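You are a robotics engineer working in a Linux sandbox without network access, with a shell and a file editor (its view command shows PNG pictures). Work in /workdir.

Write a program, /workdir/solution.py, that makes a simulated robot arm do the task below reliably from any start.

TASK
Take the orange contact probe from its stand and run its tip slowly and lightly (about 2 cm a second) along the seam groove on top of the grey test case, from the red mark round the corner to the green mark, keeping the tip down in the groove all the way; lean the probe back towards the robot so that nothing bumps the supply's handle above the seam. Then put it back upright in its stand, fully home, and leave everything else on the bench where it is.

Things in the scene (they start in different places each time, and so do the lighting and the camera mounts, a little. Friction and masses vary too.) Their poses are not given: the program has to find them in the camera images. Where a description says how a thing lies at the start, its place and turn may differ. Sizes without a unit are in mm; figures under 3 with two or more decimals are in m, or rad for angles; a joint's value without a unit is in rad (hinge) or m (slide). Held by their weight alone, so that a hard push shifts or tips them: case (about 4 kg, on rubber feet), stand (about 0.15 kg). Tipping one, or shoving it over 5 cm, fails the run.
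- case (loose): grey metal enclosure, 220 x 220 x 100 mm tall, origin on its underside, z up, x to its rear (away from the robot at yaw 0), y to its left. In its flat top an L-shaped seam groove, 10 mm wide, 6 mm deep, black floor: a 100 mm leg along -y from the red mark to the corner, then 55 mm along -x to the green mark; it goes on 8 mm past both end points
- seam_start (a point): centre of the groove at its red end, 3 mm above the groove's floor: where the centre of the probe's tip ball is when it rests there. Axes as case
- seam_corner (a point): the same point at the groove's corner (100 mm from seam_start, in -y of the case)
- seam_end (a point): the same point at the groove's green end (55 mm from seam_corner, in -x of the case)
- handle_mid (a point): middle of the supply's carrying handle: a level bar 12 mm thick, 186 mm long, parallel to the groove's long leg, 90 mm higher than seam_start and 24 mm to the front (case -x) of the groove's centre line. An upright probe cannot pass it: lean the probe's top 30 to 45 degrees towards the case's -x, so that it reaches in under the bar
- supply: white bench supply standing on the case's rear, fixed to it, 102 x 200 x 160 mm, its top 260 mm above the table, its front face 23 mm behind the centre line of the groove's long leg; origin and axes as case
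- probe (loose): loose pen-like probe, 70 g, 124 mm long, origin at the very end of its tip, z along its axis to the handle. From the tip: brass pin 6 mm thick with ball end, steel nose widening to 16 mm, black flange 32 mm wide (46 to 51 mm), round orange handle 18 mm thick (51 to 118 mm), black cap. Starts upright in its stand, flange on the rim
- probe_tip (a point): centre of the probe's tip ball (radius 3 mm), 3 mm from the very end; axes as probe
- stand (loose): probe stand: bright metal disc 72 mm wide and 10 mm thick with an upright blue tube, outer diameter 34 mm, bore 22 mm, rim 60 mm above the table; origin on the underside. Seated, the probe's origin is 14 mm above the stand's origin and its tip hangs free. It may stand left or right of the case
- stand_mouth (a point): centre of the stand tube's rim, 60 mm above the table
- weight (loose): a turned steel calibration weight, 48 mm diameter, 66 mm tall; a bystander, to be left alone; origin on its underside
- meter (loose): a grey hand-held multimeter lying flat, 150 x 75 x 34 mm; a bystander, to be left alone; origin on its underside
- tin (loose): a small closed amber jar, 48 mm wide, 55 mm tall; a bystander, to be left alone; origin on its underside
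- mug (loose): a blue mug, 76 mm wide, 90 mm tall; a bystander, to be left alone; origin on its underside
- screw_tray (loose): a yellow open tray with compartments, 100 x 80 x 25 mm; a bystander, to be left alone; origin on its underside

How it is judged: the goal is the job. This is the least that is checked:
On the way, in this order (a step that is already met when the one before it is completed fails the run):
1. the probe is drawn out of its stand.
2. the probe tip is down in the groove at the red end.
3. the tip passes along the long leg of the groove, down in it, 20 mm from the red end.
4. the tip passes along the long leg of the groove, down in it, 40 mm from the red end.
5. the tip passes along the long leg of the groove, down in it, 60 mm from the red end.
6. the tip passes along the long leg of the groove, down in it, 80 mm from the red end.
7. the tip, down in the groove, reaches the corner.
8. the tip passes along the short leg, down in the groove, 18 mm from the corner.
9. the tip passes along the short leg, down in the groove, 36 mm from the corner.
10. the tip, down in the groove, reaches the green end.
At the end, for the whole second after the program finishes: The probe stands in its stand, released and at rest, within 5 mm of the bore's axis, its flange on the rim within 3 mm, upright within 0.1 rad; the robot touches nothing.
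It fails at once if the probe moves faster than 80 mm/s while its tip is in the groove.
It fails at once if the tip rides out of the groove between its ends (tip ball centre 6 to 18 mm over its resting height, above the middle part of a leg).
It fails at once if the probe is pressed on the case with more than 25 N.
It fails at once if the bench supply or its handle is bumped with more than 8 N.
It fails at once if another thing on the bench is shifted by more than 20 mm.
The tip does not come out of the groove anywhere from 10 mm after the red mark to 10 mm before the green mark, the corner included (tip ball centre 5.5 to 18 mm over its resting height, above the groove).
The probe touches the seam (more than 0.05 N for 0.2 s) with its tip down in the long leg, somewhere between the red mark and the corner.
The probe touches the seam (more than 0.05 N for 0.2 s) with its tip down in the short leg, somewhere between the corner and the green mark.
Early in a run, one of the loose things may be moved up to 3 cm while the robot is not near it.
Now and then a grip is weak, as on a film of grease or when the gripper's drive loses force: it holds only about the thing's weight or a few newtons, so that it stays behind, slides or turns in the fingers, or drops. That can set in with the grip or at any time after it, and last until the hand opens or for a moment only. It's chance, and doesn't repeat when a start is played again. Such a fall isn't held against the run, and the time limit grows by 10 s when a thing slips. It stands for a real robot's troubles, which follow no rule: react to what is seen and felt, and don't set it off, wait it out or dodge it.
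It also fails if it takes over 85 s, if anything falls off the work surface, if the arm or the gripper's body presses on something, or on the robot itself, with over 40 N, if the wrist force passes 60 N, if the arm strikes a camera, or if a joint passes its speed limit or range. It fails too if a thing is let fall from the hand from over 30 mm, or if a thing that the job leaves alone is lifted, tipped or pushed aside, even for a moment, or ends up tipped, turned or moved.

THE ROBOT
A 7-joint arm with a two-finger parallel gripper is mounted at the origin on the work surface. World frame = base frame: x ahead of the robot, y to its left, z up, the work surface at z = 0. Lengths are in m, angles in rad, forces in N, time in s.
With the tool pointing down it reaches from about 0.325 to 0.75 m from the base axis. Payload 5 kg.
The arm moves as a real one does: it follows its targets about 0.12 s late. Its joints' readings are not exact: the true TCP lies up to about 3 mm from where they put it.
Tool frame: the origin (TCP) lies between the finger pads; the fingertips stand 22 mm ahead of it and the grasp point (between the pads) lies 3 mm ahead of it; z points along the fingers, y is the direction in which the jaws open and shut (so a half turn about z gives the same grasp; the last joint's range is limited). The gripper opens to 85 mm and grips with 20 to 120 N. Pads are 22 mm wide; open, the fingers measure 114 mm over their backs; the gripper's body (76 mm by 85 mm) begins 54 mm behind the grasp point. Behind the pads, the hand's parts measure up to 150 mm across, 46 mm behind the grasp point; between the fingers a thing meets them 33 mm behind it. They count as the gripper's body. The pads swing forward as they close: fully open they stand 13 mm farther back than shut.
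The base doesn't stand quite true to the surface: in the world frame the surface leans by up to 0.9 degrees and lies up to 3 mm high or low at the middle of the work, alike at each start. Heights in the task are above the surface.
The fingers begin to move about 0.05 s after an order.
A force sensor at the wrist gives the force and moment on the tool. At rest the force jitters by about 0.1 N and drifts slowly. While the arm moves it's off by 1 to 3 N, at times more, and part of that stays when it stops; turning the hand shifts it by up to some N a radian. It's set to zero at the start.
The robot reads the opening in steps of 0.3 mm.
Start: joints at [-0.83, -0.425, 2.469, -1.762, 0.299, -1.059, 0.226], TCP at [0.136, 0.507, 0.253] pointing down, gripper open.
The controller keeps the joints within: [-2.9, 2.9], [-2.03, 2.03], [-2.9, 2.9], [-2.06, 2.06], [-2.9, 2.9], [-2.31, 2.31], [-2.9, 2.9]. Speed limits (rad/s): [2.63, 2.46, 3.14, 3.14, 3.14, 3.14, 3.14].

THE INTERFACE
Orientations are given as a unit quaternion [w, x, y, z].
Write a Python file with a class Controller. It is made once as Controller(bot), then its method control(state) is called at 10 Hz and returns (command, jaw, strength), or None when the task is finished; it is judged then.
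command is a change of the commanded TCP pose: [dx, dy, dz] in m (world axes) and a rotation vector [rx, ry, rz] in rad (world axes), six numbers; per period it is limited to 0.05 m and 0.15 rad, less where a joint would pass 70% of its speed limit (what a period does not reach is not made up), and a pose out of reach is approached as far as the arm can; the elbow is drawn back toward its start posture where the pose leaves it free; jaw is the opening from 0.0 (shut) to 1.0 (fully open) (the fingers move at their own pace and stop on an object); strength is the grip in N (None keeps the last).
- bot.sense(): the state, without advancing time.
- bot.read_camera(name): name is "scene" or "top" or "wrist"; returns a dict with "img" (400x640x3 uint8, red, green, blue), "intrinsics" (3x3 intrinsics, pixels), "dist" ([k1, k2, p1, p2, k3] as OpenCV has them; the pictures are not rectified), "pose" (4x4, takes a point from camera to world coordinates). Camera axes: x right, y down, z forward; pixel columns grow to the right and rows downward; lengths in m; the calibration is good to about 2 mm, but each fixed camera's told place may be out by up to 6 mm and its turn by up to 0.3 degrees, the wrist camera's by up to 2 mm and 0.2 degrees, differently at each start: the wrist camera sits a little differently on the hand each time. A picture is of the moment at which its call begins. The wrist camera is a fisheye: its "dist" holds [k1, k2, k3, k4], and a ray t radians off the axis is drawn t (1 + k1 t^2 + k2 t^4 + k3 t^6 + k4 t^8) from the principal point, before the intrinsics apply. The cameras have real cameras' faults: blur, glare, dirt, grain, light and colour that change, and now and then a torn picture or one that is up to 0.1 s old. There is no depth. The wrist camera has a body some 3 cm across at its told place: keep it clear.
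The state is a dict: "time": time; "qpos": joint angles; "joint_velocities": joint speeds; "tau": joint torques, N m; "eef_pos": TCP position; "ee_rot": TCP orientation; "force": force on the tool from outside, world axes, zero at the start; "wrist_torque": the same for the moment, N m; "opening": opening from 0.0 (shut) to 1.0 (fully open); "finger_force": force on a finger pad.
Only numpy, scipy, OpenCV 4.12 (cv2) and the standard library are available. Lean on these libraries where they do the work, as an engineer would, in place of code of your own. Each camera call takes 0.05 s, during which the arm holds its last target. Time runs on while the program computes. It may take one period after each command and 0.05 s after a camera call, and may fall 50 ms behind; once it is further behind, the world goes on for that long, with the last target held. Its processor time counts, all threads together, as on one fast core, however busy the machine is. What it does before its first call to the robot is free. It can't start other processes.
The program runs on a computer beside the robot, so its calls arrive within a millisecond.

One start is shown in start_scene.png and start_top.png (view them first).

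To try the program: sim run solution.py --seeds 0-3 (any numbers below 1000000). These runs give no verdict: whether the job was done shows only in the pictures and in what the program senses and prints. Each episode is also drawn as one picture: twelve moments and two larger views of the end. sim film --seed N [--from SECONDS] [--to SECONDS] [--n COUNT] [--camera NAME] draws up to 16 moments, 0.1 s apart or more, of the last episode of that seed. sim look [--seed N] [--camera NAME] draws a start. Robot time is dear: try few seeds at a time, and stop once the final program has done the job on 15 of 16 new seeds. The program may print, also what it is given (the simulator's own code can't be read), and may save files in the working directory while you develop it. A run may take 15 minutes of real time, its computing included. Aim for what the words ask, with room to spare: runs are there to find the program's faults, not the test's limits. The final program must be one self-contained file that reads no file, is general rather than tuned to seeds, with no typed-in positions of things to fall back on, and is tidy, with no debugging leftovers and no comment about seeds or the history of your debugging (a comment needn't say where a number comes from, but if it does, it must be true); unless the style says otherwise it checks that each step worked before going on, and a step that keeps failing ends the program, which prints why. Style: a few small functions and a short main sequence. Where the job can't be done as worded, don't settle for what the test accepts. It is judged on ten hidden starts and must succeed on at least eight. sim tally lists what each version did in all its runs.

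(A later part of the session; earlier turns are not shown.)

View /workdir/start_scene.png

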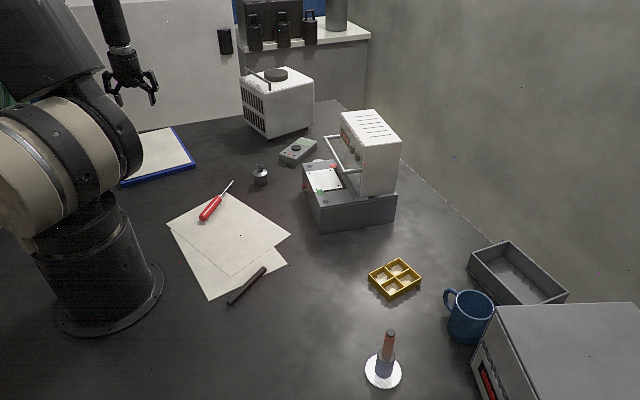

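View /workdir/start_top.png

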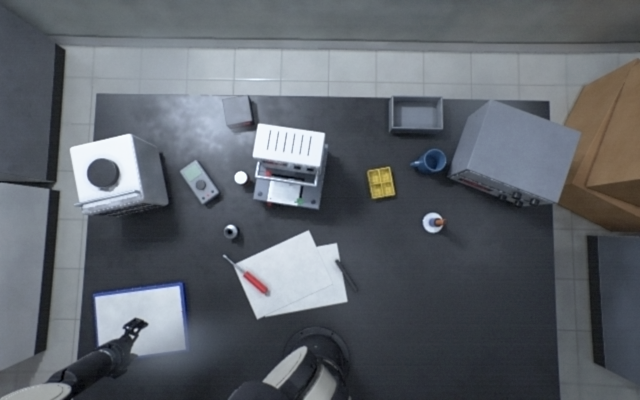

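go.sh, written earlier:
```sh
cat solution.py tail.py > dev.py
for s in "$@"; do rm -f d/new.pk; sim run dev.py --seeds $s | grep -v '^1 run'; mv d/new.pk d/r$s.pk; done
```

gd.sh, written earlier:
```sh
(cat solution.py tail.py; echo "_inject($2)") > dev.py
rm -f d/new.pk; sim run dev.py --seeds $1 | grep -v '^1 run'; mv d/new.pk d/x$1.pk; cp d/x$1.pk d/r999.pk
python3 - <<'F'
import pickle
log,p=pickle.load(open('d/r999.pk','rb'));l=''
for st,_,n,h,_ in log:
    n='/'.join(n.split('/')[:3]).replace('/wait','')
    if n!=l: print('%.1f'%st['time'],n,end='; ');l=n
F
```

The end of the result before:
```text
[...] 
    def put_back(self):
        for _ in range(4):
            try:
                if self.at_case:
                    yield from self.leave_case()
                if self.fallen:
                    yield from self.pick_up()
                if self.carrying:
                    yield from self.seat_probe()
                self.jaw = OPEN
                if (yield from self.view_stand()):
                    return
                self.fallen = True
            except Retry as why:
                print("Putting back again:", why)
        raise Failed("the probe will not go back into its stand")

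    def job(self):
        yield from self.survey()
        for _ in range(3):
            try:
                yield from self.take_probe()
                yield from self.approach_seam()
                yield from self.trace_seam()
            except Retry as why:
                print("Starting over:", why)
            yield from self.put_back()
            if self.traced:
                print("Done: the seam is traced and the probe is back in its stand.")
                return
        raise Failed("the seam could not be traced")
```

```bash
cd /workdir && cat -n solution.py | sed -n 1,420p
```

```bash
cd /workdir && cat -n solution.py | sed -n 421,800p; cat go.sh gd.sh tail.py ed.py
```

```text
     1	"""Take the probe from its stand, trace the seam on the test case, and put it back.
     2	
     3	The probe is gripped at a slant, so the hand can stay upright while the probe leans in
     4	under the supply's handle, and the wrist camera sees the tip and the groove together.
     5	
     6	A hand pose is [x, y, z, heading, lean]: the TCP, the bearing of the camera's side of the
     7	hand, and how far the fingers point that way. The seam frame has the case's axes and its
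     8	origin on the case's top, over the groove's corner.
     9	"""
    10	import cv2
    11	import numpy as np
    12	from scipy.ndimage import uniform_filter1d
    13	from scipy.optimize import least_squares
    14	from scipy.spatial.transform import Rotation as Rot
    15	
    16	SLANT = np.radians(39)      # of the probe in the fingers
    17	PICK_SLANT = np.radians(50)  # the same for a probe picked off the bench
    18	TILT = 0.1                  # a fallen probe rests on its flange and its far end, tip up
    19	WRIST = 0.351               # from the TCP back to the wrist's centre
    20	SHOULDER = 0.363            # height of the arm's second joint
    21	GRIP_AT = 0.102             # from the tip ball's centre to the grasp point
    22	SEATED = 0.017              # height of the tip ball's centre in the stand
    23	DEPTH = 0.003               # of the tip ball's centre below the case's top, in the groove
    24	LONG_LEG, SHORT_LEG = 0.100, 0.055
    25	SPEED, PRESS = 0.02, 3.0    # along the seam
    26	OPEN, GRIP = 0.6, 80.0
    27	UP = np.array([0, 0, 1.0])
    28	# Balls (x, y, z, radius) round the hand in the tool frame; boxes (centre, half size) in the seam frame.
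    29	HAND = np.array([(0, 45, -35, 25), (0, -45, -35, 25), (73, 23, -121, 20), (0, 0, -351, 80)]
    30	                + [(0, 0, z, 45) for z in range(-280, -70, 30)]) / 1000
    31	BOXES = np.array([(74, 45, 80, 51, 100, 80), (-3, 45, 87, 27, 100, 6), (20, 45, -50, 110, 110, 50)]) / 1000
    32	
    33	
    34	class Failed(Exception):
    35	    """A step that cannot be done."""
    36	
    37	
    38	class Retry(Exception):
    39	    """The probe slipped or a step missed: put the probe back and take it afresh."""
    40	
    41	
    42	# ---------------------------------------------------------------- geometry
    43	
    44	def hold_of(slant, length, aside):
    45	    """A hold is the tip's [x, y, z] in the tool frame and the probe's slant in the fingers."""
    46	    sin, cos = np.sin(slant), np.cos(slant)
    47	    return np.stack([length * sin + aside * cos, 0 * slant, length * cos - aside * sin + 0.003, slant], -1)
    48	
    49	
    50	NEW_HOLD = hold_of(SLANT, GRIP_AT, 0)
    51	
    52	
    53	def wrapped(angle):
    54	    return (angle + np.pi) % (2 * np.pi) - np.pi
    55	
    56	
    57	def attitude(heading, lean):
    58	    return Rot.from_euler("ZYX", [heading, -lean, np.pi])
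    59	
    60	
    61	def pose_of(state, near=0.0):
    62	    """The measured hand pose, with its heading taken near a given one."""
    63	    m = Rot.from_quat(state["ee_rot"], scalar_first=True).as_matrix()
    64	    return np.r_[state["eef_pos"], near + wrapped(np.arctan2(m[0, 1], -m[1, 1]) - near), np.arctan2(m[2, 0], -m[2, 2])]
    65	
    66	
    67	def wrist_of(pose):
    68	    return pose[:3] - attitude(*pose[3:]).apply([0, 0, WRIST])
    69	
    70	
    71	def seam_axes(case):
    72	    """A case is [x, y, z, yaw, roll, pitch] of its seam frame."""
    73	    return Rot.from_euler("ZXY", case[3:])
    74	
    75	
    76	def hand_pose(hold, tip, heading, lean):
    77	    """The hand pose that gives the probe a tip position and a lean."""
    78	    lean = lean - hold[3]
    79	    return np.r_[tip - attitude(heading, lean).apply(hold[:3]), heading, lean]
    80	
    81	
    82	def seam_pose(hold, case, x, y, z):
    83	    """Tip at a point of the seam frame, the probe leaning 36 degrees, or less if the elbow needs it."""
    84	    tip = case[:3] + seam_axes(case).apply([x, y, z])
    85	    leans = np.radians([36, np.interp(x, [-SHORT_LEG, 0], [23, 31])])
    86	    reach = [np.linalg.norm(wrist_of(hand_pose(hold, tip, case[3], lean))[:2]) for lean in leans]
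    87	    return hand_pose(hold, tip, case[3], np.interp(0.495, reach, leans))
    88	
    89	
    90	def raised(pose, height):
    91	    return pose + [0, 0, height, 0, 0]
    92	
    93	
    94	def within_reach(pose):
    95	    """A pose in free air, with the hand stood up as far as needed not to overstretch the arm."""
    96	    poses = [pose * [1, 1, 1, 1, share] for share in np.linspace(1, 0, 21)]
    97	    return next((p for p in poses if np.linalg.norm(wrist_of(p) - SHOULDER * UP) < 0.78), poses[-1])
    98	
    99	
   100	def cruise_pose(pose):
   101	    """Hand upright, high over everything on the bench, at about the bearing of a pose."""
   102	    bearing = max(np.arctan2(pose[1], pose[0]), -0.45)
   103	    return np.array([0.52 * np.cos(bearing), 0.52 * np.sin(bearing), 0.35, np.clip(pose[3], -1.5, 2.5), 0])
   104	
   105	
   106	def view_pose(spot, heading):
   107	    """For a look at something on the bench."""
   108	    pose = hand_pose(NEW_HOLD, spot + 0.087 * UP, heading, 0)
   109	    return within_reach(pose + [0.06 * np.cos(heading), 0.06 * np.sin(heading), 0, 0, 0.21])
   110	
   111	
   112	def gate_pose(case, y):
   113	    """In front of the bar, with the tip above its level."""
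   114	    return seam_pose(NEW_HOLD, case, -0.055, y, 0.115)
   115	
   116	
   117	def halfway_pose(case, stand, heading):
   118	    """Between stand and case, off the supply's front corner and within easy reach."""
   119	    tip = case[:3] + seam_axes(case).apply([-0.05, 0.045 + 0.15 * np.sign(stand[1] - case[1]), 0.13])
   120	    pose = hand_pose(NEW_HOLD, tip, (heading + case[3]) / 2, 0.3)
   121	    wrist = wrist_of(pose)[:2]
   122	    pose[:2] += wrist * (np.clip(1, 0.53 / np.hypot(*wrist), 0.64 / np.hypot(*wrist)) - 1)
   123	    return pose
   124	
   125	
   126	def route(poses, speed, turn_rate=1.25):
   127	    """One pose per period through the given ones, on arcs round the base, corners rounded."""
   128	    p = np.array(poses)
   129	    p[:, 0], p[:, 1] = np.hypot(p[:, 0], p[:, 1]), np.arctan2(p[:, 1], p[:, 0])
   130	    d = np.diff(p, axis=0) * [1, 0.55, 1, 1, 1]
   131	    spans = np.maximum(np.linalg.norm(d[:, :3], axis=1) / speed, np.linalg.norm(d[:, 3:], axis=1) / turn_rate)
   132	    knots = np.r_[0, np.cumsum(spans)]
   133	    times = np.arange(-0.1, knots[-1] + 0.3, 0.1)
   134	    p = uniform_filter1d([np.interp(times, knots, c) for c in p.T], 5, mode="nearest").T
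   135	    p[:, 0], p[:, 1] = p[:, 0] * np.cos(p[:, 1]), p[:, 0] * np.sin(p[:, 1])
   136	    return p
   137	
   138	
   139	def clearance(pose, case):
   140	    """From the hand, camera and forearm, taken as balls, to the supply, its handle and the case."""
   141	    p = seam_axes(case).inv().apply(pose[:3] + attitude(*pose[3:]).apply(HAND[:, :3]) - case[:3])
   142	    gaps = np.maximum(abs(p[:, None] - BOXES[:, :3]) - BOXES[:, 3:], 0)
   143	    return np.min(np.linalg.norm(gaps, axis=2) - HAND[:, 3:])
   144	
   145	
   146	def strain(pose, case):
   147	    """How far a low pose is from being within the joints' ranges and clear of the case."""
   148	    x, y, _ = wrist_of(pose)
   149	    reach, twist = np.hypot(x, y), abs(pose[3] - np.arctan2(y, x) - 0.4)
   150	    excess = [0.53 - reach, reach - 0.775, -0.25 - y, y - 0.45, 0.06 - clearance(pose, case), reach - 0.72, twist - 2.6]
   151	    return np.maximum(excess, 0) @ [4, 4, 2, 1, 1, 0.2, 1]
   152	
   153	
   154	def grasp_heading(stand, case, hold):
   155	    """Which way to slant the hand at the stand."""
   156	    return min(np.arange(-1.5, 2.9, 0.05),
   157	               key=lambda h: strain(hand_pose(hold, stand + SEATED * UP, h, 0), case) + 0.004 * abs(h - 0.5))
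   158	
   159	
   160	def pick_plan(fallen, slant):
   161	    """The hold and the hand pose for a fallen probe, with the fingertips just clear of the bench."""
   162	    tip, axis, _ = fallen_part(fallen)
   163	    lean = np.pi / 2 + TILT - slant
   164	    hold = hold_of(slant, 0.09, 0.008 - 0.019 * np.cos(lean) - 0.011 * abs(np.sin(lean)))
   165	    middle = np.arctan2(tip[1], tip[0]) + 0.4
   166	    return hold, hand_pose(hold, tip, middle + wrapped(fallen[3] - middle), np.pi / 2 + TILT)
   167	
   168	
   169	def best_pick(fallen, case):
   170	    """A slanted pick that suits the stand, or failing that a pick and a place to lay the probe for one."""
   171	    def cost(pose):
   172	        room = min(clearance(raised(pose, height), case) for height in (0, 0.06, 0.12, 0.18))
   173	        return strain(pose, case) if room > 0.015 else np.inf
   174	    hold, pose = pick_plan(fallen, PICK_SLANT)
   175	    plans = [(cost(pose), hold, pose, None)]
   176	    turns = [np.r_[fallen[:3], bearing] for bearing in np.arange(0, 2 * np.pi, 0.25)]
   177	    turns = sorted(turns, key=lambda turned: cost(pick_plan(turned, PICK_SLANT)[1]))[:8]
   178	    for slant in np.radians([96, 80, 112, 128]):
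   179	        hold, pose = pick_plan(fallen, slant)
   180	        for turned in turns:
   181	            place = pick_plan(turned, slant)[1]
   182	            worst = max(map(cost, (pose, place, pick_plan(turned, PICK_SLANT)[1])))
   183	            plans.append((worst + 0.06 + 0.005 * abs(place[3] - pose[3]), hold, pose, (turned, place)))
   184	    worst, *plan = min(plans, key=lambda plan: plan[0])
   185	    if worst > 0.45:
   186	        raise Failed("the fallen probe lies where the hand cannot safely get at it")
   187	    return plan
   188	
   189	
   190	# ---------------------------------------------------------------- finding things roughly
   191	
   192	def project(cam, points):
   193	    c = (points - cam["pose"][:3, 3]) @ cam["pose"][:3, :3]
   194	    xy = c[..., :2] / np.maximum(c[..., 2:], 1e-3)
   195	    r, k = np.linalg.norm(xy, axis=-1, keepdims=True) + 1e-9, cam["dist"]
   196	    if len(k) == 4:
   197	        t = np.arctan(r)
   198	        scale = t * np.polyval([*k[::-1], 1], t * t) / r
   199	    else:
   200	        scale = np.polyval([k[4], k[1], k[0], 1], r * r)
   201	    return xy * scale * np.diag(cam["intrinsics"])[:2] + cam["intrinsics"][:2, 2]
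   202	
   203	
   204	def sample(img, pixels):
   205	    return cv2.remap(img, pixels.astype("f4"), None, cv2.INTER_LINEAR, borderMode=cv2.BORDER_REPLICATE)
   206	
   207	
   208	def plan_view(cam, img, xs, ys, z):
   209	    """The picture laid onto a level grid."""
   210	    return sample(img, project(cam, np.stack(np.broadcast_arrays(xs[:, None], ys, z), -1)))
   211	
   212	
   213	def blur(img, sigma):
   214	    return cv2.GaussianBlur(img.astype("f4"), (0, 0), sigma)
   215	
   216	
   217	def band(img, fine, coarse):
   218	    return blur(img, fine) - blur(img, coarse)
   219	
   220	
   221	def match(view, template):
   222	    return np.pad(cv2.matchTemplate(view, template, cv2.TM_CCOEFF_NORMED), len(template) // 2)
   223	
   224	
   225	def peak(score, xs, ys):
   226	    _, best, _, (j, i) = cv2.minMaxLoc(score)
   227	    return best, xs[i], ys[j]
   228	
   229	
   230	def widen(score):
   231	    """Tolerate the cameras' small disagreement."""
   232	    return blur(cv2.dilate(score, np.ones((3, 3))), 1)
   233	
   234	
   235	def tints(cam):
   236	    """How orange, how blue and how green each pixel is."""
   237	    r, g, b = cv2.split(blur(cam["img"], 0.8))
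   238	    rb, rg = [c - np.median(c[::4, ::4]) for c in ((r - b) / (r + g + b + 30), (r - g) / (r + g + b + 30))]
   239	    return np.minimum(rb, 2 * rg), -rb, np.minimum(-rg, rb - rg)
   240	
   241	
   242	def warmth(cam):
   243	    return np.maximum(-tints(cam)[1], 0)
   244	
   245	
   246	def find_case(cams):
   247	    """Match the supply's white lid and its six vent slots in the fixed cameras."""
   248	    xs, ys, g = np.arange(0.3, 1.05, 0.003), np.arange(-0.55, 0.55, 0.003), np.arange(-42, 43) * 0.003
   249	    views = [plan_view(c, c["img"].mean(2), xs, ys, 0.26) for c in cams]
   250	    lines = [v / np.sqrt(blur(v * v, 5) + 1) for v in (band(v, 0.7, 2.5) for v in views)]
   251	    found = []
   252	    for yaw in np.arange(-0.6, 0.61, 0.05):
   253	        x, y = g[:, None] * np.cos(yaw) + g * np.sin(yaw), g * np.cos(yaw) - g[:, None] * np.sin(yaw)
   254	        slots = -band((abs(x) < 0.03) & (abs(y) < 0.072) & (abs(y % 0.024 - 0.012) < 0.003), 0.7, 2.5)
   255	        lid = band((abs(x + 0.006) < 0.051) & (abs(y) < 0.1), 0.7, 4) * (x > -0.05)
   256	        score = sum(widen(match(a, slots) + 0.6 * match(band(v, 0.3, 4), lid)) for a, v in zip(lines, views))
   257	        found.append((*peak(score, xs, ys), yaw))
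   258	    _, x, y, yaw = max(found)
   259	    return np.r_[[x, y, 0.1] - Rot.from_euler("z", yaw).apply([0.08, 0.045, 0]), yaw, 0, 0]
   260	
   261	
   262	def stand_score(cam, xs, ys):
   263	    """A bright disc under a blue tube under an orange handle."""
   264	    step = xs[1] - xs[0]
   265	    g = np.arange(-round(0.048 / step), round(0.048 / step) + 1) * step
   266	    r = np.hypot(g[:, None], g)
   267	    disc = match(plan_view(cam, blur(cam["img"].mean(2), 0.6), xs, ys, 0.01), blur((r < 0.036) - 0.6 * (r < 0.015), 0.7))
   268	    orange, blue = [np.clip(10 * (t - cv2.blur(t, (41, 41))), 0, 1) for t in tints(cam)[:2]]
   269	    orange = np.mean([plan_view(cam, orange, xs, ys, z) for z in (0.08, 0.1, 0.12)], 0)
   270	    blue = np.mean([plan_view(cam, blue, xs, ys, z) for z in (0.025, 0.04)], 0)
   271	    return np.maximum(disc, 0) + np.sqrt(orange * (blue + 0.1))
   272	
   273	
   274	def find_stand(cams):
   275	    xs, ys = np.arange(0.1, 0.85, 0.004), np.arange(-0.7, 0.7, 0.004)
   276	    return np.r_[peak(sum(widen(stand_score(c, xs, ys)) for c in cams), xs, ys)[1:], 0]
   277	
   278	
   279	def find_fallen(cams, before):
   280	    """Where orange has newly appeared: on the bench, or at the level of the case's top."""
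   281	    def orange(cam):
   282	        r, g, b = cv2.split(blur(cam["img"], 1))
   283	        return np.minimum(r - g, 2 * (g - b)) / (r + g + b + 30)
   284	    fresh = [np.clip(band(orange(c) - cv2.dilate(orange(b), np.ones((5, 5))), 0.5, 15), 0, 0.1) for c, b in zip(cams, before)]
   285	    xs, ys = np.arange(0.15, 0.85, 0.004), np.arange(-0.7, 0.7, 0.004)
   286	    found = [(*peak(sum(blur(plan_view(c, f, xs, ys, z), 2.5) for c, f in zip(cams, fresh)), xs, ys), z)
   287	             for z in (0.012, 0.112)]
   288	    return np.array(max(found)[1:])
   289	
   290	
   291	# ---------------------------------------------------------------- fitting outlines
   292	
   293	def polyline(*corners):
   294	    """Points and directions along a line in the case's top."""
   295	    pairs = [(np.r_[a, 0.0], np.r_[np.subtract(b, a), 0.0]) for a, b in zip(corners, corners[1:])]
   296	    return [(a + d * s / np.linalg.norm(d), d / np.linalg.norm(d))
   297	            for a, d in pairs for s in np.arange(2, np.linalg.norm(d) - 1, 3)]
   298	
   299	
   300	def patch(x, y, a, b):
   301	    return polyline((x - a, y - b), (x + a, y - b), (x + a, y + b), (x - a, y + b), (x - a, y - b))
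   302	
   303	
   304	# The groove's rim, the red and green marks and the edge of the case's top.
   305	CASE_TOP = np.array(polyline((5, 108), (5, -5), (-63, -5), (-63, 5), (-5, 5), (-5, 108), (5, 108))
   306	                    + patch(0, 120, 11, 8) + patch(-74, 0, 8, 11)
   307	                    + polyline((0, 155), (-90, 155), (-90, -65), (0, -65))[::2]) / 1000
   308	# Turned parts, as sections (height, radius, height, radius); the probe's from its ball's centre.
   309	PROBE = np.array([(0, 3, 9, 3), (9, 3, 23, 8), (23, 8, 43, 8), (43, 16, 48, 16),
   310	                  (48, 9, 114, 9), (115, 7.5, 121, 7.5)]) / 1000
   311	PROBE_END = np.r_[PROBE[:4], [[0.048, 0.009, 0.078, 0.009]], PROBE[5:]]       # what the fingers leave in view
   312	RIMS = np.array([0, 10, 60, 43, 48, 115, 121]) / 1000       # heights at which a circle shows
   313	STAND = np.array([(0, 36, 10, 36), (10, 17, 60, 17)]) / 1000
   314	
   315	
   316	def turned_outline(origin, axis, sections, eye):
   317	    """Points and directions on the sides and circles of a turned part."""
   318	    side = np.cross(axis, eye - origin)
   319	    side /= np.linalg.norm(side)
   320	    front = np.cross(side, axis)
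   321	    points, along = [], []
   322	    for h0, r0, h1, r1 in sections:
   323	        f = np.linspace(0.1, 0.9, int((h1 - h0) / 0.003))[:, None]
   324	        r = r0 + f * (r1 - r0)
   325	        c = np.minimum(r / ((eye - origin) @ front), 1)
   326	        for s in (side, -side):
   327	            points.append(origin + axis * (h0 + f * (h1 - h0)) + r * (s * np.sqrt(1 - c * c) + c * front))
   328	            along.append(0 * f + axis + s * (r1 - r0) / (h1 - h0))
   329	        arcs = [(h, r0, front, 2 * np.pi, int(r0 * 1600)) for h in (h0, h1) if h in RIMS]
   330	        if r1 < 0.004:      # the ball
   331	            arcs = [(0, r0, np.cross(eye - origin, side) / -np.linalg.norm(eye - origin), np.pi, 12)]
   332	        for h, r, across, angle, count in arcs:
   333	            a = np.linspace(0, angle, count, endpoint=False)[:, None]
   334	            points.append(origin + axis * h + r * (np.cos(a) * side + np.sin(a) * across))
   335	            along.append(np.cos(a) * across - np.sin(a) * side)
   336	    return np.vstack(points), np.vstack(along) / 1000
   337	
   338	
   339	def unhidden(points, eye, parts):
   340	    """Which points have a line of sight past the turned parts."""
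   341	    rays = (eye - points) / np.linalg.norm(eye - points, axis=1, keepdims=True)
   342	    steps = points[:, None] + rays[:, None] * np.arange(0.002, 0.2, 0.002)[:, None]
   343	    seen = np.ones(len(points), bool)
   344	    for origin, axis, sections in parts:
   345	        h = (steps - origin) @ axis
   346	        r = np.sqrt(np.maximum(((steps - origin) ** 2).sum(-1) - h * h, 0))
   347	        for h0, r0, h1, r1 in sections:
   348	            seen &= ~((h > h0) & (h < h1) & (r < np.interp(h, [h0, h1], [r0, r1]) - 0.0005)).any(1)
   349	    return seen
   350	
   351	
   352	def turned_model(parts_at, screens=()):
   353	    """The outline model of some turned parts; screens are other parts that may hide them."""
   354	    def model(x, eye):
   355	        parts = parts_at(x)
   356	        points, along = map(np.vstack, zip(*[turned_outline(*part, eye) for part in parts]))
   357	        return points, along, lambda: unhidden(points, eye, [*parts, *screens])
   358	    return model
   359	
   360	
   361	def bar_part(case):
   362	    """The supply's handle as a turned part, drawn a little thick."""
   363	    axes = seam_axes(case)
   364	    return case[:3] + axes.apply([-0.024, -0.05, 0.087]), axes.apply([0, 1, 0]), [(0, 0.008, 0.19, 0.008)]
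   365	
   366	
   367	def held_part(pose, hold):
   368	    """The probe in the hand as a turned part."""
   369	    axes, slant = attitude(*pose[3:]), hold[..., 3]
   370	    return pose[:3] + axes.apply(hold[..., :3]), -axes.apply(np.stack([np.sin(slant), 0 * slant, np.cos(slant)], -1)), PROBE
   371	
   372	
   373	def fallen_part(fallen):
   374	    """A fallen probe is the [x, y, z] of its handle's middle and the bearing of its tip."""
   375	    bearing = fallen[..., 3]
   376	    axis = -np.stack([np.cos(bearing) * np.cos(TILT), np.sin(bearing) * np.cos(TILT), 0 * bearing + np.sin(TILT)], -1)
   377	    return fallen[..., :3] - 0.081 * axis, axis, PROBE
   378	
   379	
   380	def nearest_edges(img, pixels, along, reach):
   381	    """For each outline pixel: the normal, the offset to the likeliest edge, and its contrast."""
   382	    along = along / (np.linalg.norm(along, axis=1, keepdims=True) + 1e-12)
   383	    normal = along[:, ::-1] * [1, -1]
   384	    s = np.arange(-reach - 1, reach + 1.1, 0.5)
   385	    across = sum(sample(img, (pixels + k * along)[:, None] + s[:, None] * normal[:, None]) for k in range(-2, 3)) / 5
   386	    g = np.linalg.norm(across[:, 2:] - across[:, :-2], axis=2)
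   387	    crest = g[:, 1:-1] * ((g[:, 1:-1] >= g[:, 2:]) & (g[:, 1:-1] > g[:, :-2]))
   388	    i, rows = (np.sqrt(crest) * np.exp(-0.5 * (s[2:-2] / reach) ** 2)).argmax(1), np.arange(len(g))
   389	    a, b, c = g[rows, i], g[rows, i + 1], g[rows, i + 2]
   390	    return normal, s[i + 2] + 0.25 * np.clip((a - c) / (a - 2 * b + c - 1e-6), -1, 1), crest[rows, i]
   391	
   392	
   393	def fit(cam, model, guess, spread, reaches=(10, 6, 3, 3)):
   394	    """Pull a model's outline onto the picture's edges; also gives the share that fits."""
   395	    img, eye, x = 20 * np.sqrt(blur(cam["img"], 0.8) + 8), cam["pose"][:3, 3], guess
   396	    for reach in reaches:
   397	        points, along, visible = model(x, eye)
   398	        pixels = project(cam, points)
   399	        seen = visible() & ((pixels > 3) & (pixels < [636, 396])).all(1)
   400	        normal, offset, contrast = nearest_edges(img, pixels, project(cam, points + along) - pixels, reach)
   401	        weight = np.sqrt(np.minimum(contrast / 10, 1)) * (seen & (contrast > 2))
   402	
   403	        def gaps(y):
   404	            return ((project(cam, model(y, eye)[0]) - pixels) * normal).sum(1) - offset
   405	
   406	        def residuals(y):
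   407	            return np.r_[weight * np.arcsinh(gaps(y) * 5 / reach) * reach / 5, 2 * (y - guess) / spread]
   408	        x = least_squares(residuals, x, x_scale=spread, max_nfev=5).x
   409	    return x, np.sum((abs(gaps(x)) < 1) & (weight > 0)) / max(seen.sum(), 50)
   410	
   411	
   412	def see_case(cam, case, probe, search):
   413	    """The seam frame in a wrist picture; a search first looks about for the green mark."""
   414	    if search:
   415	        s, mark = np.arange(-0.08, 0.08, 0.001), case[:3] + seam_axes(case).apply([-0.074, 0, 0])
   416	        green = plan_view(cam, tints(cam)[2], mark[0] + s, mark[1] + s, mark[2])
   417	        case = case + np.r_[peak(band(green, 5, 12), s, s)[1:], 0, 0, 0, 0]
   418	
   419	    def model(x, eye):
   420	        points, along = x[:3] + seam_axes(x).apply(CASE_TOP[:, 0]), seam_axes(x).apply(CASE_TOP[:, 1])
```

```text
   421	        return points, along, lambda: unhidden(points, eye, [bar_part(x), probe])
   422	    return fit(cam, model, case, [0.02, 0.02, 0.005, 0.1, 0.005, 0.005])
   423	
   424	
   425	def probe_score(cam, warm, tips, axes):
   426	    """How well the warm colour starts and ends with the handle and the brass pin, for rows of probes."""
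   427	    tips, axes = np.atleast_2d(tips)[:, None], np.atleast_2d(axes)[:, None]
   428	    side = np.cross(cam["pose"][:3, 3] - tips, axes)
   429	    side /= np.linalg.norm(side, axis=2, keepdims=True)
   430	
   431	    def at(heights, ahead, aside=0):
   432	        offsets = np.c_[heights] * axes + ahead * np.cross(axes, side) + aside * side
   433	        return sample(warm, project(cam, tips + offsets / 1000)).mean(1)
   434	    cues = [at([75, 85, 95, 105], 9), at([49, 52], 9) - at([44, 47], 9), at([110, 113], 9) - at([116, 119], 9),
   435	            at([-2, 1, 4], 0) - at([-10, -7, 12, 15], 0)]
   436	    cues += [0.5 * (at([70, 76], 0, 8 * s) - at([70, 76], 0, 10 * s)) for s in (-1, 1)]
   437	    return np.nansum(cues, 0)
   438	
   439	
   440	def see_seated(cam, stand, search):
   441	    """The stand's origin, and the tip of the probe standing in it."""
   442	    if search:
   443	        s = np.arange(-0.11, 0.11, 0.002)
   444	        stand = stand + np.r_[peak(blur(stand_score(cam, stand[0] + s, stand[1] + s), 1), s, s)[1:], 0]
   445	    model = turned_model(lambda x: [(x[:3], UP, STAND), (x[:3] + [x[3], x[4], SEATED], UP, PROBE[3:])])
   446	    x, share = fit(cam, model, np.r_[stand, 0, 0], [0.02, 0.02, 0.004, 0.002, 0.002])
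   447	    tip = x[:3] + [x[3], x[4], SEATED]
   448	    return (x[:3], tip), share * (probe_score(cam, warmth(cam), tip, UP)[0] > 0.12)
   449	
   450	
   451	def see_stand(cam, stand, probe):
   452	    """The empty stand, partly hidden by the probe in the hand; it may have been moved."""
   453	    s, blue = np.arange(-0.05, 0.05, 0.002), np.clip(tints(cam)[1], 0, 0.2)
   454	    tube = sum(plan_view(cam, blue, stand[0] + s, stand[1] + s, stand[2] + z) for z in (0.04, 0.05, 0.06))
   455	    guesses = [stand, stand + np.r_[peak(blur(tube, 4), s, s)[1:], 0]]
   456	    model = turned_model(lambda x: [(x, UP, STAND)], [probe])
   457	    return max((fit(cam, model, g, [0.01, 0.01, 0.002]) for g in guesses), key=lambda r: r[1])
   458	
   459	
   460	def see_hold(cam, pose, hold, bar, stand):
   461	    """How the probe sits in the fingers. If its colours are not where expected, all holds are searched."""
   462	    model = turned_model(lambda x: [(*held_part(pose, x)[:2], PROBE_END)], [bar, (stand, UP, STAND)])
   463	    warm, ends = warmth(cam), bar[0] + np.outer(np.linspace(0, 0.19, 12), bar[1])
   464	    if np.linalg.norm(held_part(pose, hold)[0] - ends, axis=1).min() < 0.11:
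   465	        cv2.polylines(warm, [np.int32(project(cam, ends))], False, np.nan, 46)
   466	
   467	    def attempt(guess):
   468	        x, share = fit(cam, model, guess, [0.005, 0.002, 0.005, 0.05], (5, 3, 3))
   469	        return probe_score(cam, warm, *held_part(pose, x)[:2])[0], x, share
   470	    aside, slant, length = np.meshgrid([0, -0.006, 0.006], np.arange(-0.1, 1.25, 0.03), np.arange(0.08, 0.135, 0.0015),
   471	                                       indexing="ij")
   472	    holds = hold_of(slant, length, aside).reshape(3, -1, 4)
   473	    scores = np.array([probe_score(cam, warm, *held_part(pose, rows)[:2]) for rows in holds])
   474	    results = [attempt(hold)]
   475	    if results[0][0] < 0.8 * scores.max() or results[0][2] < 0.6:
   476	        results += [attempt(rows[score.argmax()]) for rows, score in zip(holds, scores)]
   477	    return max(results, key=lambda r: r[0] / scores.max() + 3 * r[2])[1:]
   478	
   479	
   480	def see_fallen(cam, guess):
   481	    return fit(cam, turned_model(lambda x: [fallen_part(x)]), guess, [0.01, 0.01, 0.003, 0.2], (16, 10, 6, 3))
   482	
   483	
   484	def search_fallen(cam, spot):
   485	    """The fallen probe near a spot, lying any way round."""
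   486	    s, warm, results = np.arange(-0.04, 0.041, 0.003), warmth(cam), []
   487	    for bearings in np.arange(0, 6.35, 0.1).reshape(4, -1):
   488	        grid = np.stack(np.meshgrid(spot[0] + s, spot[1] + s, spot[2], bearings), -1).reshape(-1, 4)
   489	        results.append(see_fallen(cam, grid[probe_score(cam, warm, *fallen_part(grid)[:2]).argmax()]))
   490	    return max(results, key=lambda r: r[1])
   491	
   492	
   493	# ---------------------------------------------------------------- the job
   494	
   495	class Controller:
   496	    """Each step is a generator that yields one hand pose per period."""
   497	
   498	    def __init__(self, bot):
   499	        self.bot, self.steps, self.jaw, self.hold = bot, self.job(), OPEN, NEW_HOLD
   500	        self.state = self.pose = self.home = self.case = self.stand = self.heading = self.first_pictures = None
   501	        self.carrying = self.fallen = self.at_case = self.traced = False
   502	
   503	    def control(self, state):
   504	        self.state = state
   505	        if self.pose is None:
   506	            self.pose = self.home = pose_of(state)
   507	        try:
   508	            if self.carrying and state["opening"] < 0.08:
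   509	                self.carrying = False
   510	                self.fallen = np.hypot(*(held_part(self.pose, self.hold)[0] - self.stand)[:2]) > 0.04
   511	                goal = self.steps.throw(Retry("the probe left the fingers"))
   512	            else:
   513	                goal = next(self.steps)
   514	        except StopIteration:
   515	            return None
   516	        except Failed as why:
   517	            print("Stopped:", why)
   518	            return None
   519	        turn = attitude(*goal[3:]) * attitude(*self.pose[3:]).inv()
   520	        command, self.pose = np.r_[goal[:3] - self.pose[:3], turn.as_rotvec()], goal
   521	        weak = self.carrying and state["finger_force"] < GRIP / 2
   522	        return command, self.jaw, 120.0 if weak else GRIP
   523	
   524	    # ------------------------------------------------------------ moving and sensing
   525	
   526	    def wait(self, periods):
   527	        for _ in range(periods):
   528	            yield self.pose
   529	
   530	    def move(self, *poses, speed=0.25):
   531	        """Go through the poses, and make up whatever the arm lost on the way."""
   532	        for _ in range(3):
   533	            yield from route([self.pose, *poses], speed)
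   534	            yield from self.wait(3)
   535	            actual = pose_of(self.state, self.pose[3])
   536	            if np.linalg.norm((actual - self.pose) * [1, 1, 1, 0.2, 0.2]) < 0.004:
   537	                return
   538	            self.pose, poses = actual, poses[-1:]
   539	        raise Failed("the arm cannot reach its pose")
   540	
   541	    def tare(self):
   542	        readings = []
   543	        for _ in range(3):
   544	            yield self.pose
   545	            readings.append(self.state["force"])
   546	        return np.mean(readings, 0)
   547	
   548	    def lower(self, drop, speed, force, zero):
   549	        """Go straight down until something is felt, and stop there; says whether it was."""
   550	        for _ in range(round(drop / speed / 0.1)):
   551	            yield raised(self.pose, -0.1 * speed)
   552	            if self.state["force"][2] - zero[2] > force:
   553	                yield raised(self.pose, 0.2 * speed)
   554	                return True
   555	        return False
   556	
   557	    def grip(self):
   558	        self.jaw = 0.0
   559	        yield from self.wait(7)
   560	        self.carrying = True
   561	
   562	    def release(self):
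   563	        self.jaw, self.carrying = OPEN, False
   564	        yield from self.wait(6)
   565	
   566	    def look(self, see, what=None):
   567	        """Measure something in a wrist picture, with new pictures if the fit is poor."""
   568	        for _ in range(4):
   569	            pose = pose_of(self.bot.sense())
   570	            result, share = see(self.bot.read_camera("wrist"), pose)
   571	            if share > 0.45:
   572	                return result
   573	            yield self.pose
   574	        if what:
   575	            raise Failed(f"cannot make out the {what}")
   576	
   577	    def look_at_hold(self):
   578	        hold = yield from self.look(lambda cam, pose: see_hold(cam, pose, self.hold, bar_part(self.case), self.stand))
   579	        if hold is None:
   580	            raise Retry("cannot make out the probe in the fingers")
   581	        self.hold = hold
   582	
   583	    def check_hold(self):
   584	        yield from self.look_at_hold()
   585	        if np.linalg.norm(self.hold[:3] - NEW_HOLD[:3]) > 0.007 or abs(self.hold[3] - SLANT) > 0.06:
   586	            raise Retry("the probe has shifted in the fingers")
   587	        if self.state["finger_force"] < GRIP / 2:
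   588	            raise Retry("the grip is weak")
   589	
   590	    def look_at_case(self, search):
   591	        self.case = yield from self.look(
   592	            lambda cam, pose: see_case(cam, self.case, held_part(pose, self.hold), search), "seam")
   593	
   594	    def stand_pose(self, height, hold=NEW_HOLD):
   595	        """The probe upright, some height above its seat."""
   596	        return hand_pose(hold, self.stand + (SEATED + height) * UP, self.heading, 0)
   597	
   598	    def fly(self, goal):
   599	        """To a pose anywhere: up, round the base and down, unless it is near by."""
   600	        way = [goal]
   601	        if np.hypot(*(goal - self.pose)[:2]) > 0.12 or abs(goal[3] - self.pose[3]) > 0.5:
   602	            up, over = [within_reach(raised(p, max(0.26 - p[2], 0))) for p in (self.pose, goal)]
   603	            high = min(up[1], over[1]) < self.case[1] + 0.25 or abs(up[4] - over[4]) > 0.8
   604	            way = [up, cruise_pose(up), cruise_pose(over), over, goal] if high else [up, over, goal]
   605	        yield from self.move(*way, speed=0.35)
   606	
   607	    def view_stand(self):
   608	        """Says whether the probe is in the stand."""
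   609	        yield from self.fly(view_pose(self.stand, self.heading))
   610	        seen = yield from self.look(lambda cam, _: see_seated(cam, self.stand, True))
   611	        if seen:
   612	            self.stand = seen[0]
   613	        return bool(seen)
   614	
   615	    def overview(self):
   616	        """Pictures from the fixed cameras, with the arm out of their way."""
   617	        if self.pose is not self.home:
   618	            yield from self.fly(self.home)
   619	        return [self.bot.read_camera(name) for name in ("top", "scene")]
   620	
   621	    # ------------------------------------------------------------ the steps
   622	
   623	    def survey(self):
   624	        for _ in range(3):
   625	            self.first_pictures = yield from self.overview()
   626	            self.case, self.stand = find_case(self.first_pictures), find_stand(self.first_pictures)
   627	            self.heading = grasp_heading(self.stand, self.case, NEW_HOLD)
   628	            if (yield from self.view_stand()):
   629	                return
   630	        raise Failed("cannot find the probe in its stand")
   631	
   632	    def take_probe(self):
   633	        """Grip the probe, and check the grip while the nose is still in the bore."""
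   634	        yield from self.move(self.stand_pose(0.07), self.stand_pose(0.03), speed=0.15)
   635	        for _ in range(3):
   636	            self.stand, tip = yield from self.look(lambda cam, _: see_seated(cam, self.stand, False), "seated probe")
   637	            self.hold, grasp = NEW_HOLD, hand_pose(NEW_HOLD, tip, self.heading, 0)
   638	            yield from self.move(grasp, speed=0.1)
   639	            yield from self.grip()
   640	            try:
   641	                yield from self.move(raised(grasp, 0.015), speed=0.05)
   642	                yield from self.check_hold()
   643	                return
   644	            except Retry as why:
   645	                print("Gripping again:", why)
   646	            yield from self.release()
   647	            yield from self.move(self.stand_pose(0.03), speed=0.1)
   648	        raise Failed("no firm grip on the probe")
   649	
   650	    def approach_seam(self):
   651	        yield from self.move(raised(self.pose, 0.06), speed=0.1)
   652	        yield from self.check_hold()
   653	        yield from self.move(within_reach(self.stand_pose(0.12)), halfway_pose(self.case, self.stand, self.heading),
   654	                             gate_pose(self.case, 0.07))
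   655	        self.at_case = True
   656	        yield from self.check_hold()
   657	        yield from self.look_at_case(search=True)
   658	        way = [(-0.06, LONG_LEG, 0.115), (-0.05, LONG_LEG, 0.035), (-0.008, LONG_LEG, 0.012)]
   659	        yield from self.move(*[seam_pose(self.hold, self.case, *p) for p in way], speed=0.12)
   660	        yield from self.check_hold()
   661	        yield from self.look_at_case(search=False)
   662	
   663	    def follow(self, hold, points, across, offset, zero):
   664	        """Slide through points of the groove, pressing lightly and giving way to its walls.
   665	
   666	        The offset from the camera's picture of the groove is updated in place. It sinks only
   667	        so far, since beyond that it is the probe that is giving way in the fingers.
   668	        """
   669	        lowest = offset[2] - 0.003
   670	        for x, y in points:
   671	            force = seam_axes(self.case).inv().apply(self.state["force"] - zero)
   672	            if np.linalg.norm(force) > 15:
   673	                raise Retry("the probe is caught in the seam")
   674	            offset[2] = max(offset[2] + 0.00005 * (force[2] - PRESS), lowest)
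   675	            offset[across] = np.clip(offset[across] + 0.00008 * (force[across] - np.clip(force[across], -0.8, 0.8)),
   676	                                     -0.003, 0.003)
   677	            yield seam_pose(hold, self.case, *(offset + [x, y, -DEPTH]))
   678	
   679	    def trace_seam(self):
   680	        hold, step = self.hold, 0.1 * SPEED
   681	        yield from self.move(seam_pose(hold, self.case, 0, LONG_LEG, 0.003), speed=0.04)
   682	        zero = yield from self.tare()
   683	        felt = yield from self.lower(0.014, 0.004, 1.5, zero)
   684	        offset = UP * (self.pose[2] - seam_pose(hold, self.case, 0, LONG_LEG, -DEPTH)[2])
   685	        if not felt or offset[2] > 0.002:
   686	            raise Retry("the tip did not find the groove's floor")
   687	        yield from self.follow(hold, [(0, LONG_LEG)] * 6, 0, offset, zero)
   688	        yield from self.check_hold()
   689	        long_leg = np.r_[np.arange(LONG_LEG, 0, -step), 0, 0]
   690	        yield from self.follow(hold, [(0, y) for y in long_leg], 0, offset, zero)
   691	        short_leg = np.r_[np.arange(0, -SHORT_LEG, -step), [-SHORT_LEG] * 4]
   692	        yield from self.follow(hold, [(x, 0) for x in short_leg], 1, offset, zero)
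   693	        yield from self.look_at_hold()
   694	        tip = seam_axes(self.case).inv().apply(held_part(pose_of(self.state), self.hold)[0] - self.case[:3])
   695	        rest = np.arange(0, tip[0] + SHORT_LEG, step)
   696	        yield from self.follow(hold, [(-SHORT_LEG - s, 0) for s in rest], 1, offset, zero)
   697	        yield from self.wait(2)
   698	        self.traced = True
   699	
   700	    def leave_case(self):
   701	        x, y, z = seam_axes(self.case).inv().apply(held_part(self.pose, NEW_HOLD)[0] - self.case[:3])
   702	        if z < 0.01:
   703	            yield from self.move(raised(self.pose, 0.012), speed=0.04)
   704	        way = [seam_pose(NEW_HOLD, self.case, -0.055, y, max(z, 0.04)), gate_pose(self.case, y)]
   705	        if self.carrying:
   706	            way += [halfway_pose(self.case, self.stand, self.heading), within_reach(self.stand_pose(0.12))]
   707	        yield from self.move(*way, speed=0.2)
   708	        self.at_case = False
   709	
   710	    def pick_up(self):
   711	        """Pick the fallen probe up, first turning it on the bench if need be, and bring it to the stand."""
   712	        self.jaw = OPEN
   713	        cams = yield from self.overview()
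   714	        self.case, spot = find_case(cams), find_fallen(cams, self.first_pictures)
   715	        floor = spot - 0.012 * UP
   716	        yield from self.fly(view_pose(floor, grasp_heading(floor, self.case, NEW_HOLD)))
   717	        fallen = yield from self.look(lambda cam, _: search_fallen(cam, spot), "fallen probe")
   718	        self.hold, pose, turn = best_pick(fallen, self.case)
   719	        if turn:
   720	            pose = yield from self.pick(fallen, pose)
   721	            fallen, place = turn
   722	            yield from self.move(raised(pose, 0.07), raised(place, 0.07), raised(place, 0.03))
   723	            yield from self.move(raised(place, pose[2] - place[2] + 0.004), speed=0.05)
   724	            yield from self.release()
   725	            yield from self.move(raised(place, 0.08))
   726	            self.hold, pose = pick_plan(fallen, PICK_SLANT)
   727	        yield from self.pick(fallen, pose)
   728	        self.fallen, self.heading = False, grasp_heading(self.stand, self.case, self.hold)
   729	        yield from self.fly(within_reach(self.stand_pose(0.1, self.hold)))
   730	
   731	    def pick(self, fallen, pose):
   732	        yield from self.fly(raised(pose, 0.06))
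   733	        fallen = yield from self.look(lambda cam, _: see_fallen(cam, fallen), "fallen probe")
   734	        pose = pick_plan(fallen, self.hold[3])[1]
   735	        yield from self.move(raised(pose, 0.04), pose, speed=0.1)
   736	        yield from self.grip()
   737	        return pose
   738	
   739	    def seat_probe(self):
   740	        """Line the probe up over the bore, however it is held, and lower it until the flange lands."""
   741	        for _ in range(4):
   742	            yield from self.look_at_hold()
   743	            over = self.stand_pose(0.065, self.hold)
   744	            if np.linalg.norm((over - self.pose) * [1, 1, 1, 0.1, 0.1]) < 0.005:
   745	                break
   746	            yield from self.move(self.stand_pose(0.09, self.hold), self.stand_pose(0.065, self.hold), speed=0.15)
   747	        self.stand = yield from self.look(
   748	            lambda cam, pose: see_stand(cam, self.stand, held_part(pose, self.hold)), "stand")
   749	        yield from self.move(self.stand_pose(0.055, self.hold), speed=0.05)
   750	        zero = yield from self.tare()
   751	        if not (yield from self.lower(0.047, 0.025, 3, zero)):
   752	            yield from self.lower(0.014, 0.005, 1.5, zero)
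   753	        if self.pose[2] - self.stand_pose(0, self.hold)[2] > 0.02:
   754	            yield from self.move(self.stand_pose(0.075, self.hold), speed=0.05)
   755	            raise Retry("the tip missed the bore")
   756	        yield from self.release()
   757	        yield from self.move(raised(self.pose, 0.07), speed=0.12)
   758	
   759	    def put_back(self):
   760	        for _ in range(4):
   761	            try:
   762	                if self.at_case:
   763	                    yield from self.leave_case()
   764	                if self.fallen:
   765	                    yield from self.pick_up()
   766	                if self.carrying:
   767	                    yield from self.seat_probe()
   768	                self.jaw = OPEN
   769	                if (yield from self.view_stand()):
   770	                    return
   771	                self.fallen = True
   772	            except Retry as why:
   773	                print("Putting back again:", why)
   774	        raise Failed("the probe will not go back into its stand")
   775	
   776	    def job(self):
   777	        yield from self.survey()
   778	        for _ in range(3):
   779	            try:
   780	                yield from self.take_probe()
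   781	                yield from self.approach_seam()
   782	                yield from self.trace_seam()
   783	            except Retry as why:
   784	                print("Starting over:", why)
   785	            yield from self.put_back()
   786	            if self.traced:
   787	                print("Done: the seam is traced and the probe is back in its stand.")
   788	                return
   789	        raise Failed("the seam could not be traced")
cat solution.py tail.py > dev.py
for s in "$@"; do rm -f d/new.pk; sim run dev.py --seeds $s | grep -v '^1 run'; mv d/new.pk d/r$s.pk; done
(cat solution.py tail.py; echo "_inject($2)") > dev.py
rm -f d/new.pk; sim run dev.py --seeds $1 | grep -v '^1 run'; mv d/new.pk d/x$1.pk; cp d/x$1.pk d/r999.pk
python3 - <<'F'
import pickle
log,p=pickle.load(open('d/r999.pk','rb'));l=''
for st,_,n,h,_ in log:
    n='/'.join(n.split('/')[:3]).replace('/wait','')
    if n!=l: print('%.1f'%st['time'],n,end='; ');l=n
F


import pickle
np.set_printoptions(precision=4,suppress=True,linewidth=170)
_C=Controller
class _B:
    def __init__(s,b): s.b=b;s.pics=[]
    def sense(s): return s.b.sense()
    def read_camera(s,n):
        c=s.b.read_camera(n);o=s.o
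        s.pics.append((n,o.state,c,dict(hold=o.hold,case=o.case,stand=o.stand,pose=o.pose)));return c
class Controller(_C):
    def __init__(s,bot):
        s.B=_B(bot);s.B.o=s;_C.__init__(s,s.B);s.log=[]
    def control(s,st):
        r=None
        try:
            r=_C.control(s,st)
            g=s.steps;names=[]
            while g is not None and hasattr(g,'gi_code'): names.append(g.gi_code.co_name);g=g.gi_yieldfrom
            s.log.append((st,s.pose,'/'.join(names[1:]),s.hold,s.case))
        finally:
            if r is None or len(s.log)%40==0: pickle.dump((s.log,s.B.pics),open("/workdir/d/new.pk","wb"));r is None and _sum(s)
        return r
import os
def _wrap(n):
    f=globals()[n]
    def g(*a):
        r=f(*a);_L.append((n,r))
        if r[1]<.55: print('  low',n,r)
        return r
    globals()[n]=g
_L=[]
for _n in('see_case','see_hold','see_seated','see_stand'): _wrap(_n)
def _sum(s):
    for n in("see_fallen","see_case",'see_hold','see_seated','see_stand'): print(n,' '.join('%.2f'%r[1] for m,r in _L if m==n),end=' | ')
    print('\nhold',' '.join('(%.1f %.1f %.0f)'%(r[0][0]*1e3,r[0][2]*1e3,np.degrees(r[0][3])) for m,r in _L if m=='see_hold'))
    w=[l[0]['time'] for l in s.log if 1<l[0]['finger_force']<50]
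    if len(w)>2: print('WEAK',w[0],w[-1],len(w))
def _inject(delay):
    c=Controller.control;st={}
    def control(s,state):
        r=c(s,state)
        if r is not None and s.log[-1][2].startswith('approach_seam'): st.setdefault('t',state['time']+delay)
        if r is not None and st.get('t',999)<state['time']<st.get('t',999)+.35: r=(r[0],.3,r[2])
        return r
    Controller.control=control
_wrap('see_fallen')
s=open('solution.py').read()
def rep(a,b):
    global s
    assert s.count(a)==1,(s.count(a),a)
    s=s.replace(a,b)
def between(a,b,new):
    global s
    i=s.index(a);j=s.index(b,i) if b else len(s);s=s[:i]+new+s[j:]
def save(): open('solution.py','w').write(s)
```

```bash
cd /workdir && cp solution.py v2.py && python3 - <<'F'
exec(open('ed.py').read())
between('SLANT = np.radians(39)','SPEED, PRESS','''SLANT = np.radians(39)          # of the probe in the fingers
PICK_SLANT = np.radians(50)     # the same for a probe picked off the bench
TILT = 0.1                      # a fallen probe rests on its flange and its far end, tip up
WRIST = 0.351                   # from the TCP back to the wrist's centre
SHOULDER = 0.363                # height of the arm's second joint
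GRIP_AT = 0.102                 # from the tip ball's centre to the grasp point
SEATED = 0.017                  # height of the tip ball's centre in the stand
DEPTH = 0.003                   # of the tip ball's centre below the case's top, in the groove
LONG_LEG, SHORT_LEG = 0.100, 0.055
''')
rep("SPEED, PRESS = 0.02, 3.0    # along","SPEED, PRESS = 0.02, 3.0        # along")
rep("    tip, axis, _ = fallen_part(fallen)\n    lean = np.pi / 2 + TILT - slant","    tip, lean = fallen_part(fallen)[0], np.pi / 2 + TILT - slant")
rep('def project(cam, points):\n','def project(cam, points):\n    """World points to pixels; four distortion terms mean the fisheye."""\n')
rep('''    return np.r_[state["eef_pos"], near + wrapped(np.arctan2(m[0, 1], -m[1, 1]) - near), np.arctan2(m[2, 0], -m[2, 2])]''',
'''    heading = near + wrapped(np.arctan2(m[0, 1], -m[1, 1]) - near)
    return np.r_[state["eef_pos"], heading, np.arctan2(m[2, 0], -m[2, 2])]''')
rep('''    disc = match(plan_view(cam, blur(cam["img"].mean(2), 0.6), xs, ys, 0.01), blur((r < 0.036) - 0.6 * (r < 0.015), 0.7))''',
'''    view = plan_view(cam, blur(cam["img"].mean(2), 0.6), xs, ys, 0.01)
    disc = match(view, blur((r < 0.036) - 0.6 * (r < 0.015), 0.7))''')
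rep('''    fresh = [np.clip(band(orange(c) - cv2.dilate(orange(b), np.ones((5, 5))), 0.5, 15), 0, 0.1) for c, b in zip(cams, before)]''',
'''    fresh = [np.clip(band(orange(now) - cv2.dilate(orange(then), np.ones((5, 5))), 0.5, 15), 0, 0.1)
             for now, then in zip(cams, before)]''')
rep('''    return pose[:3] + axes.apply(hold[..., :3]), -axes.apply(np.stack([np.sin(slant), 0 * slant, np.cos(slant)], -1)), PROBE''',
'''    axis = -axes.apply(np.stack([np.sin(slant), 0 * slant, np.cos(slant)], -1))
    return pose[:3] + axes.apply(hold[..., :3]), axis, PROBE''')
rep('''    def survey(self):
''','''    def survey(self):
        """Find the case and the stand roughly, and bring the wrist camera over the stand."""
''')
rep('''    def approach_seam(self):
''','''    def approach_seam(self):
        """Carry the probe to the case and in under the bar, to just above the red end."""
''')
rep('''    def trace_seam(self):
''','''    def trace_seam(self):
        """Feel for the groove's floor, run along both legs, and check where the tip has got to."""
''')
rep('''    def leave_case(self):
''','''    def leave_case(self):
        """Lift out, back away from under the bar and, if the probe is held, go on to the stand."""
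''')
rep('''    def pick(self, fallen, pose):
''','''    def pick(self, fallen, pose):
        """Look again from close by and grip; gives the pose of the grip."""
''')
rep('''    def put_back(self):
''','''    def put_back(self):
        """Get the probe home from wherever it is, and see that it stands there."""
''')
rep('''        rest = np.arange(0, tip[0] + SHORT_LEG, step)
''','''        if np.any(abs(tip - [-SHORT_LEG, 0, offset[2] - DEPTH]) > [0.02, 0.007, 0.008]):
            raise Retry("the tip is not in the groove at the green end")
        rest = np.arange(0, tip[0] + SHORT_LEG, step)
''')
save()
F
awk 'length>120{print FILENAME": "FNR": "length}' solution.py; python3 -m pyflakes solution.py 2>&1 | head; cat tr.py; bash go.sh 102 3
```

```text
import pickle,sys,numpy as np,cv2
from solution import *
rows=[]
for s in sys.argv[1:]:
    log,p=pickle.load(open(f'd/r{s}.pk','rb'));t=np.array([l[0]['time'] for l in log])
    F=np.array([np.r_[seam_axes(l[4]).inv().apply(l[0]['force']),l[0]['finger_force']/10,l[0]['opening']*8.5] for l in log])
    im=np.full((260,1800,3),255,'u1');sc=1780/max(t[-1],40)
    for v in range(-10,16,5): cv2.line(im,(0,160-v*10),(1800,160-v*10),(200,)*3)
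    for k in range(0,100,5): cv2.putText(im,str(k),(int(k*sc),255),0,.4,(0,0,0))
    for f,c in zip(F.T,[(0,0,255),(0,160,0),(255,0,0),(0,0,0),(200,0,200)]): cv2.polylines(im,[np.int32(np.c_[t*sc,160-f*10])],False,c,1,16)
    cv2.putText(im,s,(5,20),0,.7,(0,0,0),2);rows.append(im)
cv2.imwrite('m.png',np.vstack(rows))
seed 102: ran (8.32 s, 0.47 s of it while the program computed)
  peaks (forces smoothed over 0.04 s; joint_speed as a share of its limit): {'wrist_N': 19.1, 'joint_speed': 0.56}
  printed:
      low see_seated ((array([ 0.5611, -0.2976, -0.0019]), array([ 0.5617, -0.2986,  0.0151])), np.float64(0.0))
      low see_seated ((array([ 0.5609, -0.2977, -0.0023]), array([ 0.5614, -0.2987,  0.0147])), np.float64(0.0))
      low see_seated ((array([ 0.5606, -0.2977, -0.0027]), array([ 0.561 , -0.2988,  0.0143])), np.float64(0.0))
      low see_seated ((array([ 0.5606, -0.2977, -0.0027]), array([ 0.561 , -0.2988,  0.0143])), np.float64(0.0))
    Stopped: cannot make out the seated probe
    see_fallen  | see_case  | see_hold  | see_seated 0.64 0.00 0.00 0.00 0.00 | see_stand  | 
    hold 
seed 102 drawn, picture: /workdir/pics/film_52_102.png
seed 3: ran (44.89 s, 1.09 s of it while the program computed)
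  peaks (forces smoothed over 0.04 s; joint_speed as a share of its limit): {'wrist_N': 18.65, 'joint_speed': 0.48}
  printed:
    Done: the seam is traced and the probe is back in its stand.
    see_fallen  | see_case 0.99 0.66 | see_hold 0.74 0.75 0.82 0.61 0.65 0.77 0.68 0.62 | see_seated 0.61 0.60 0.64 | see_stand 0.69 | 
    hold (64.6 81.1 39) (64.3 81.0 39) (64.8 80.9 39) (64.2 81.2 39) (65.3 80.8 40) (65.6 80.5 40) (65.0 80.8 39) (64.4 80.7 39)
seed 3 drawn, picture: /workdir/pics/film_53_3.png
```

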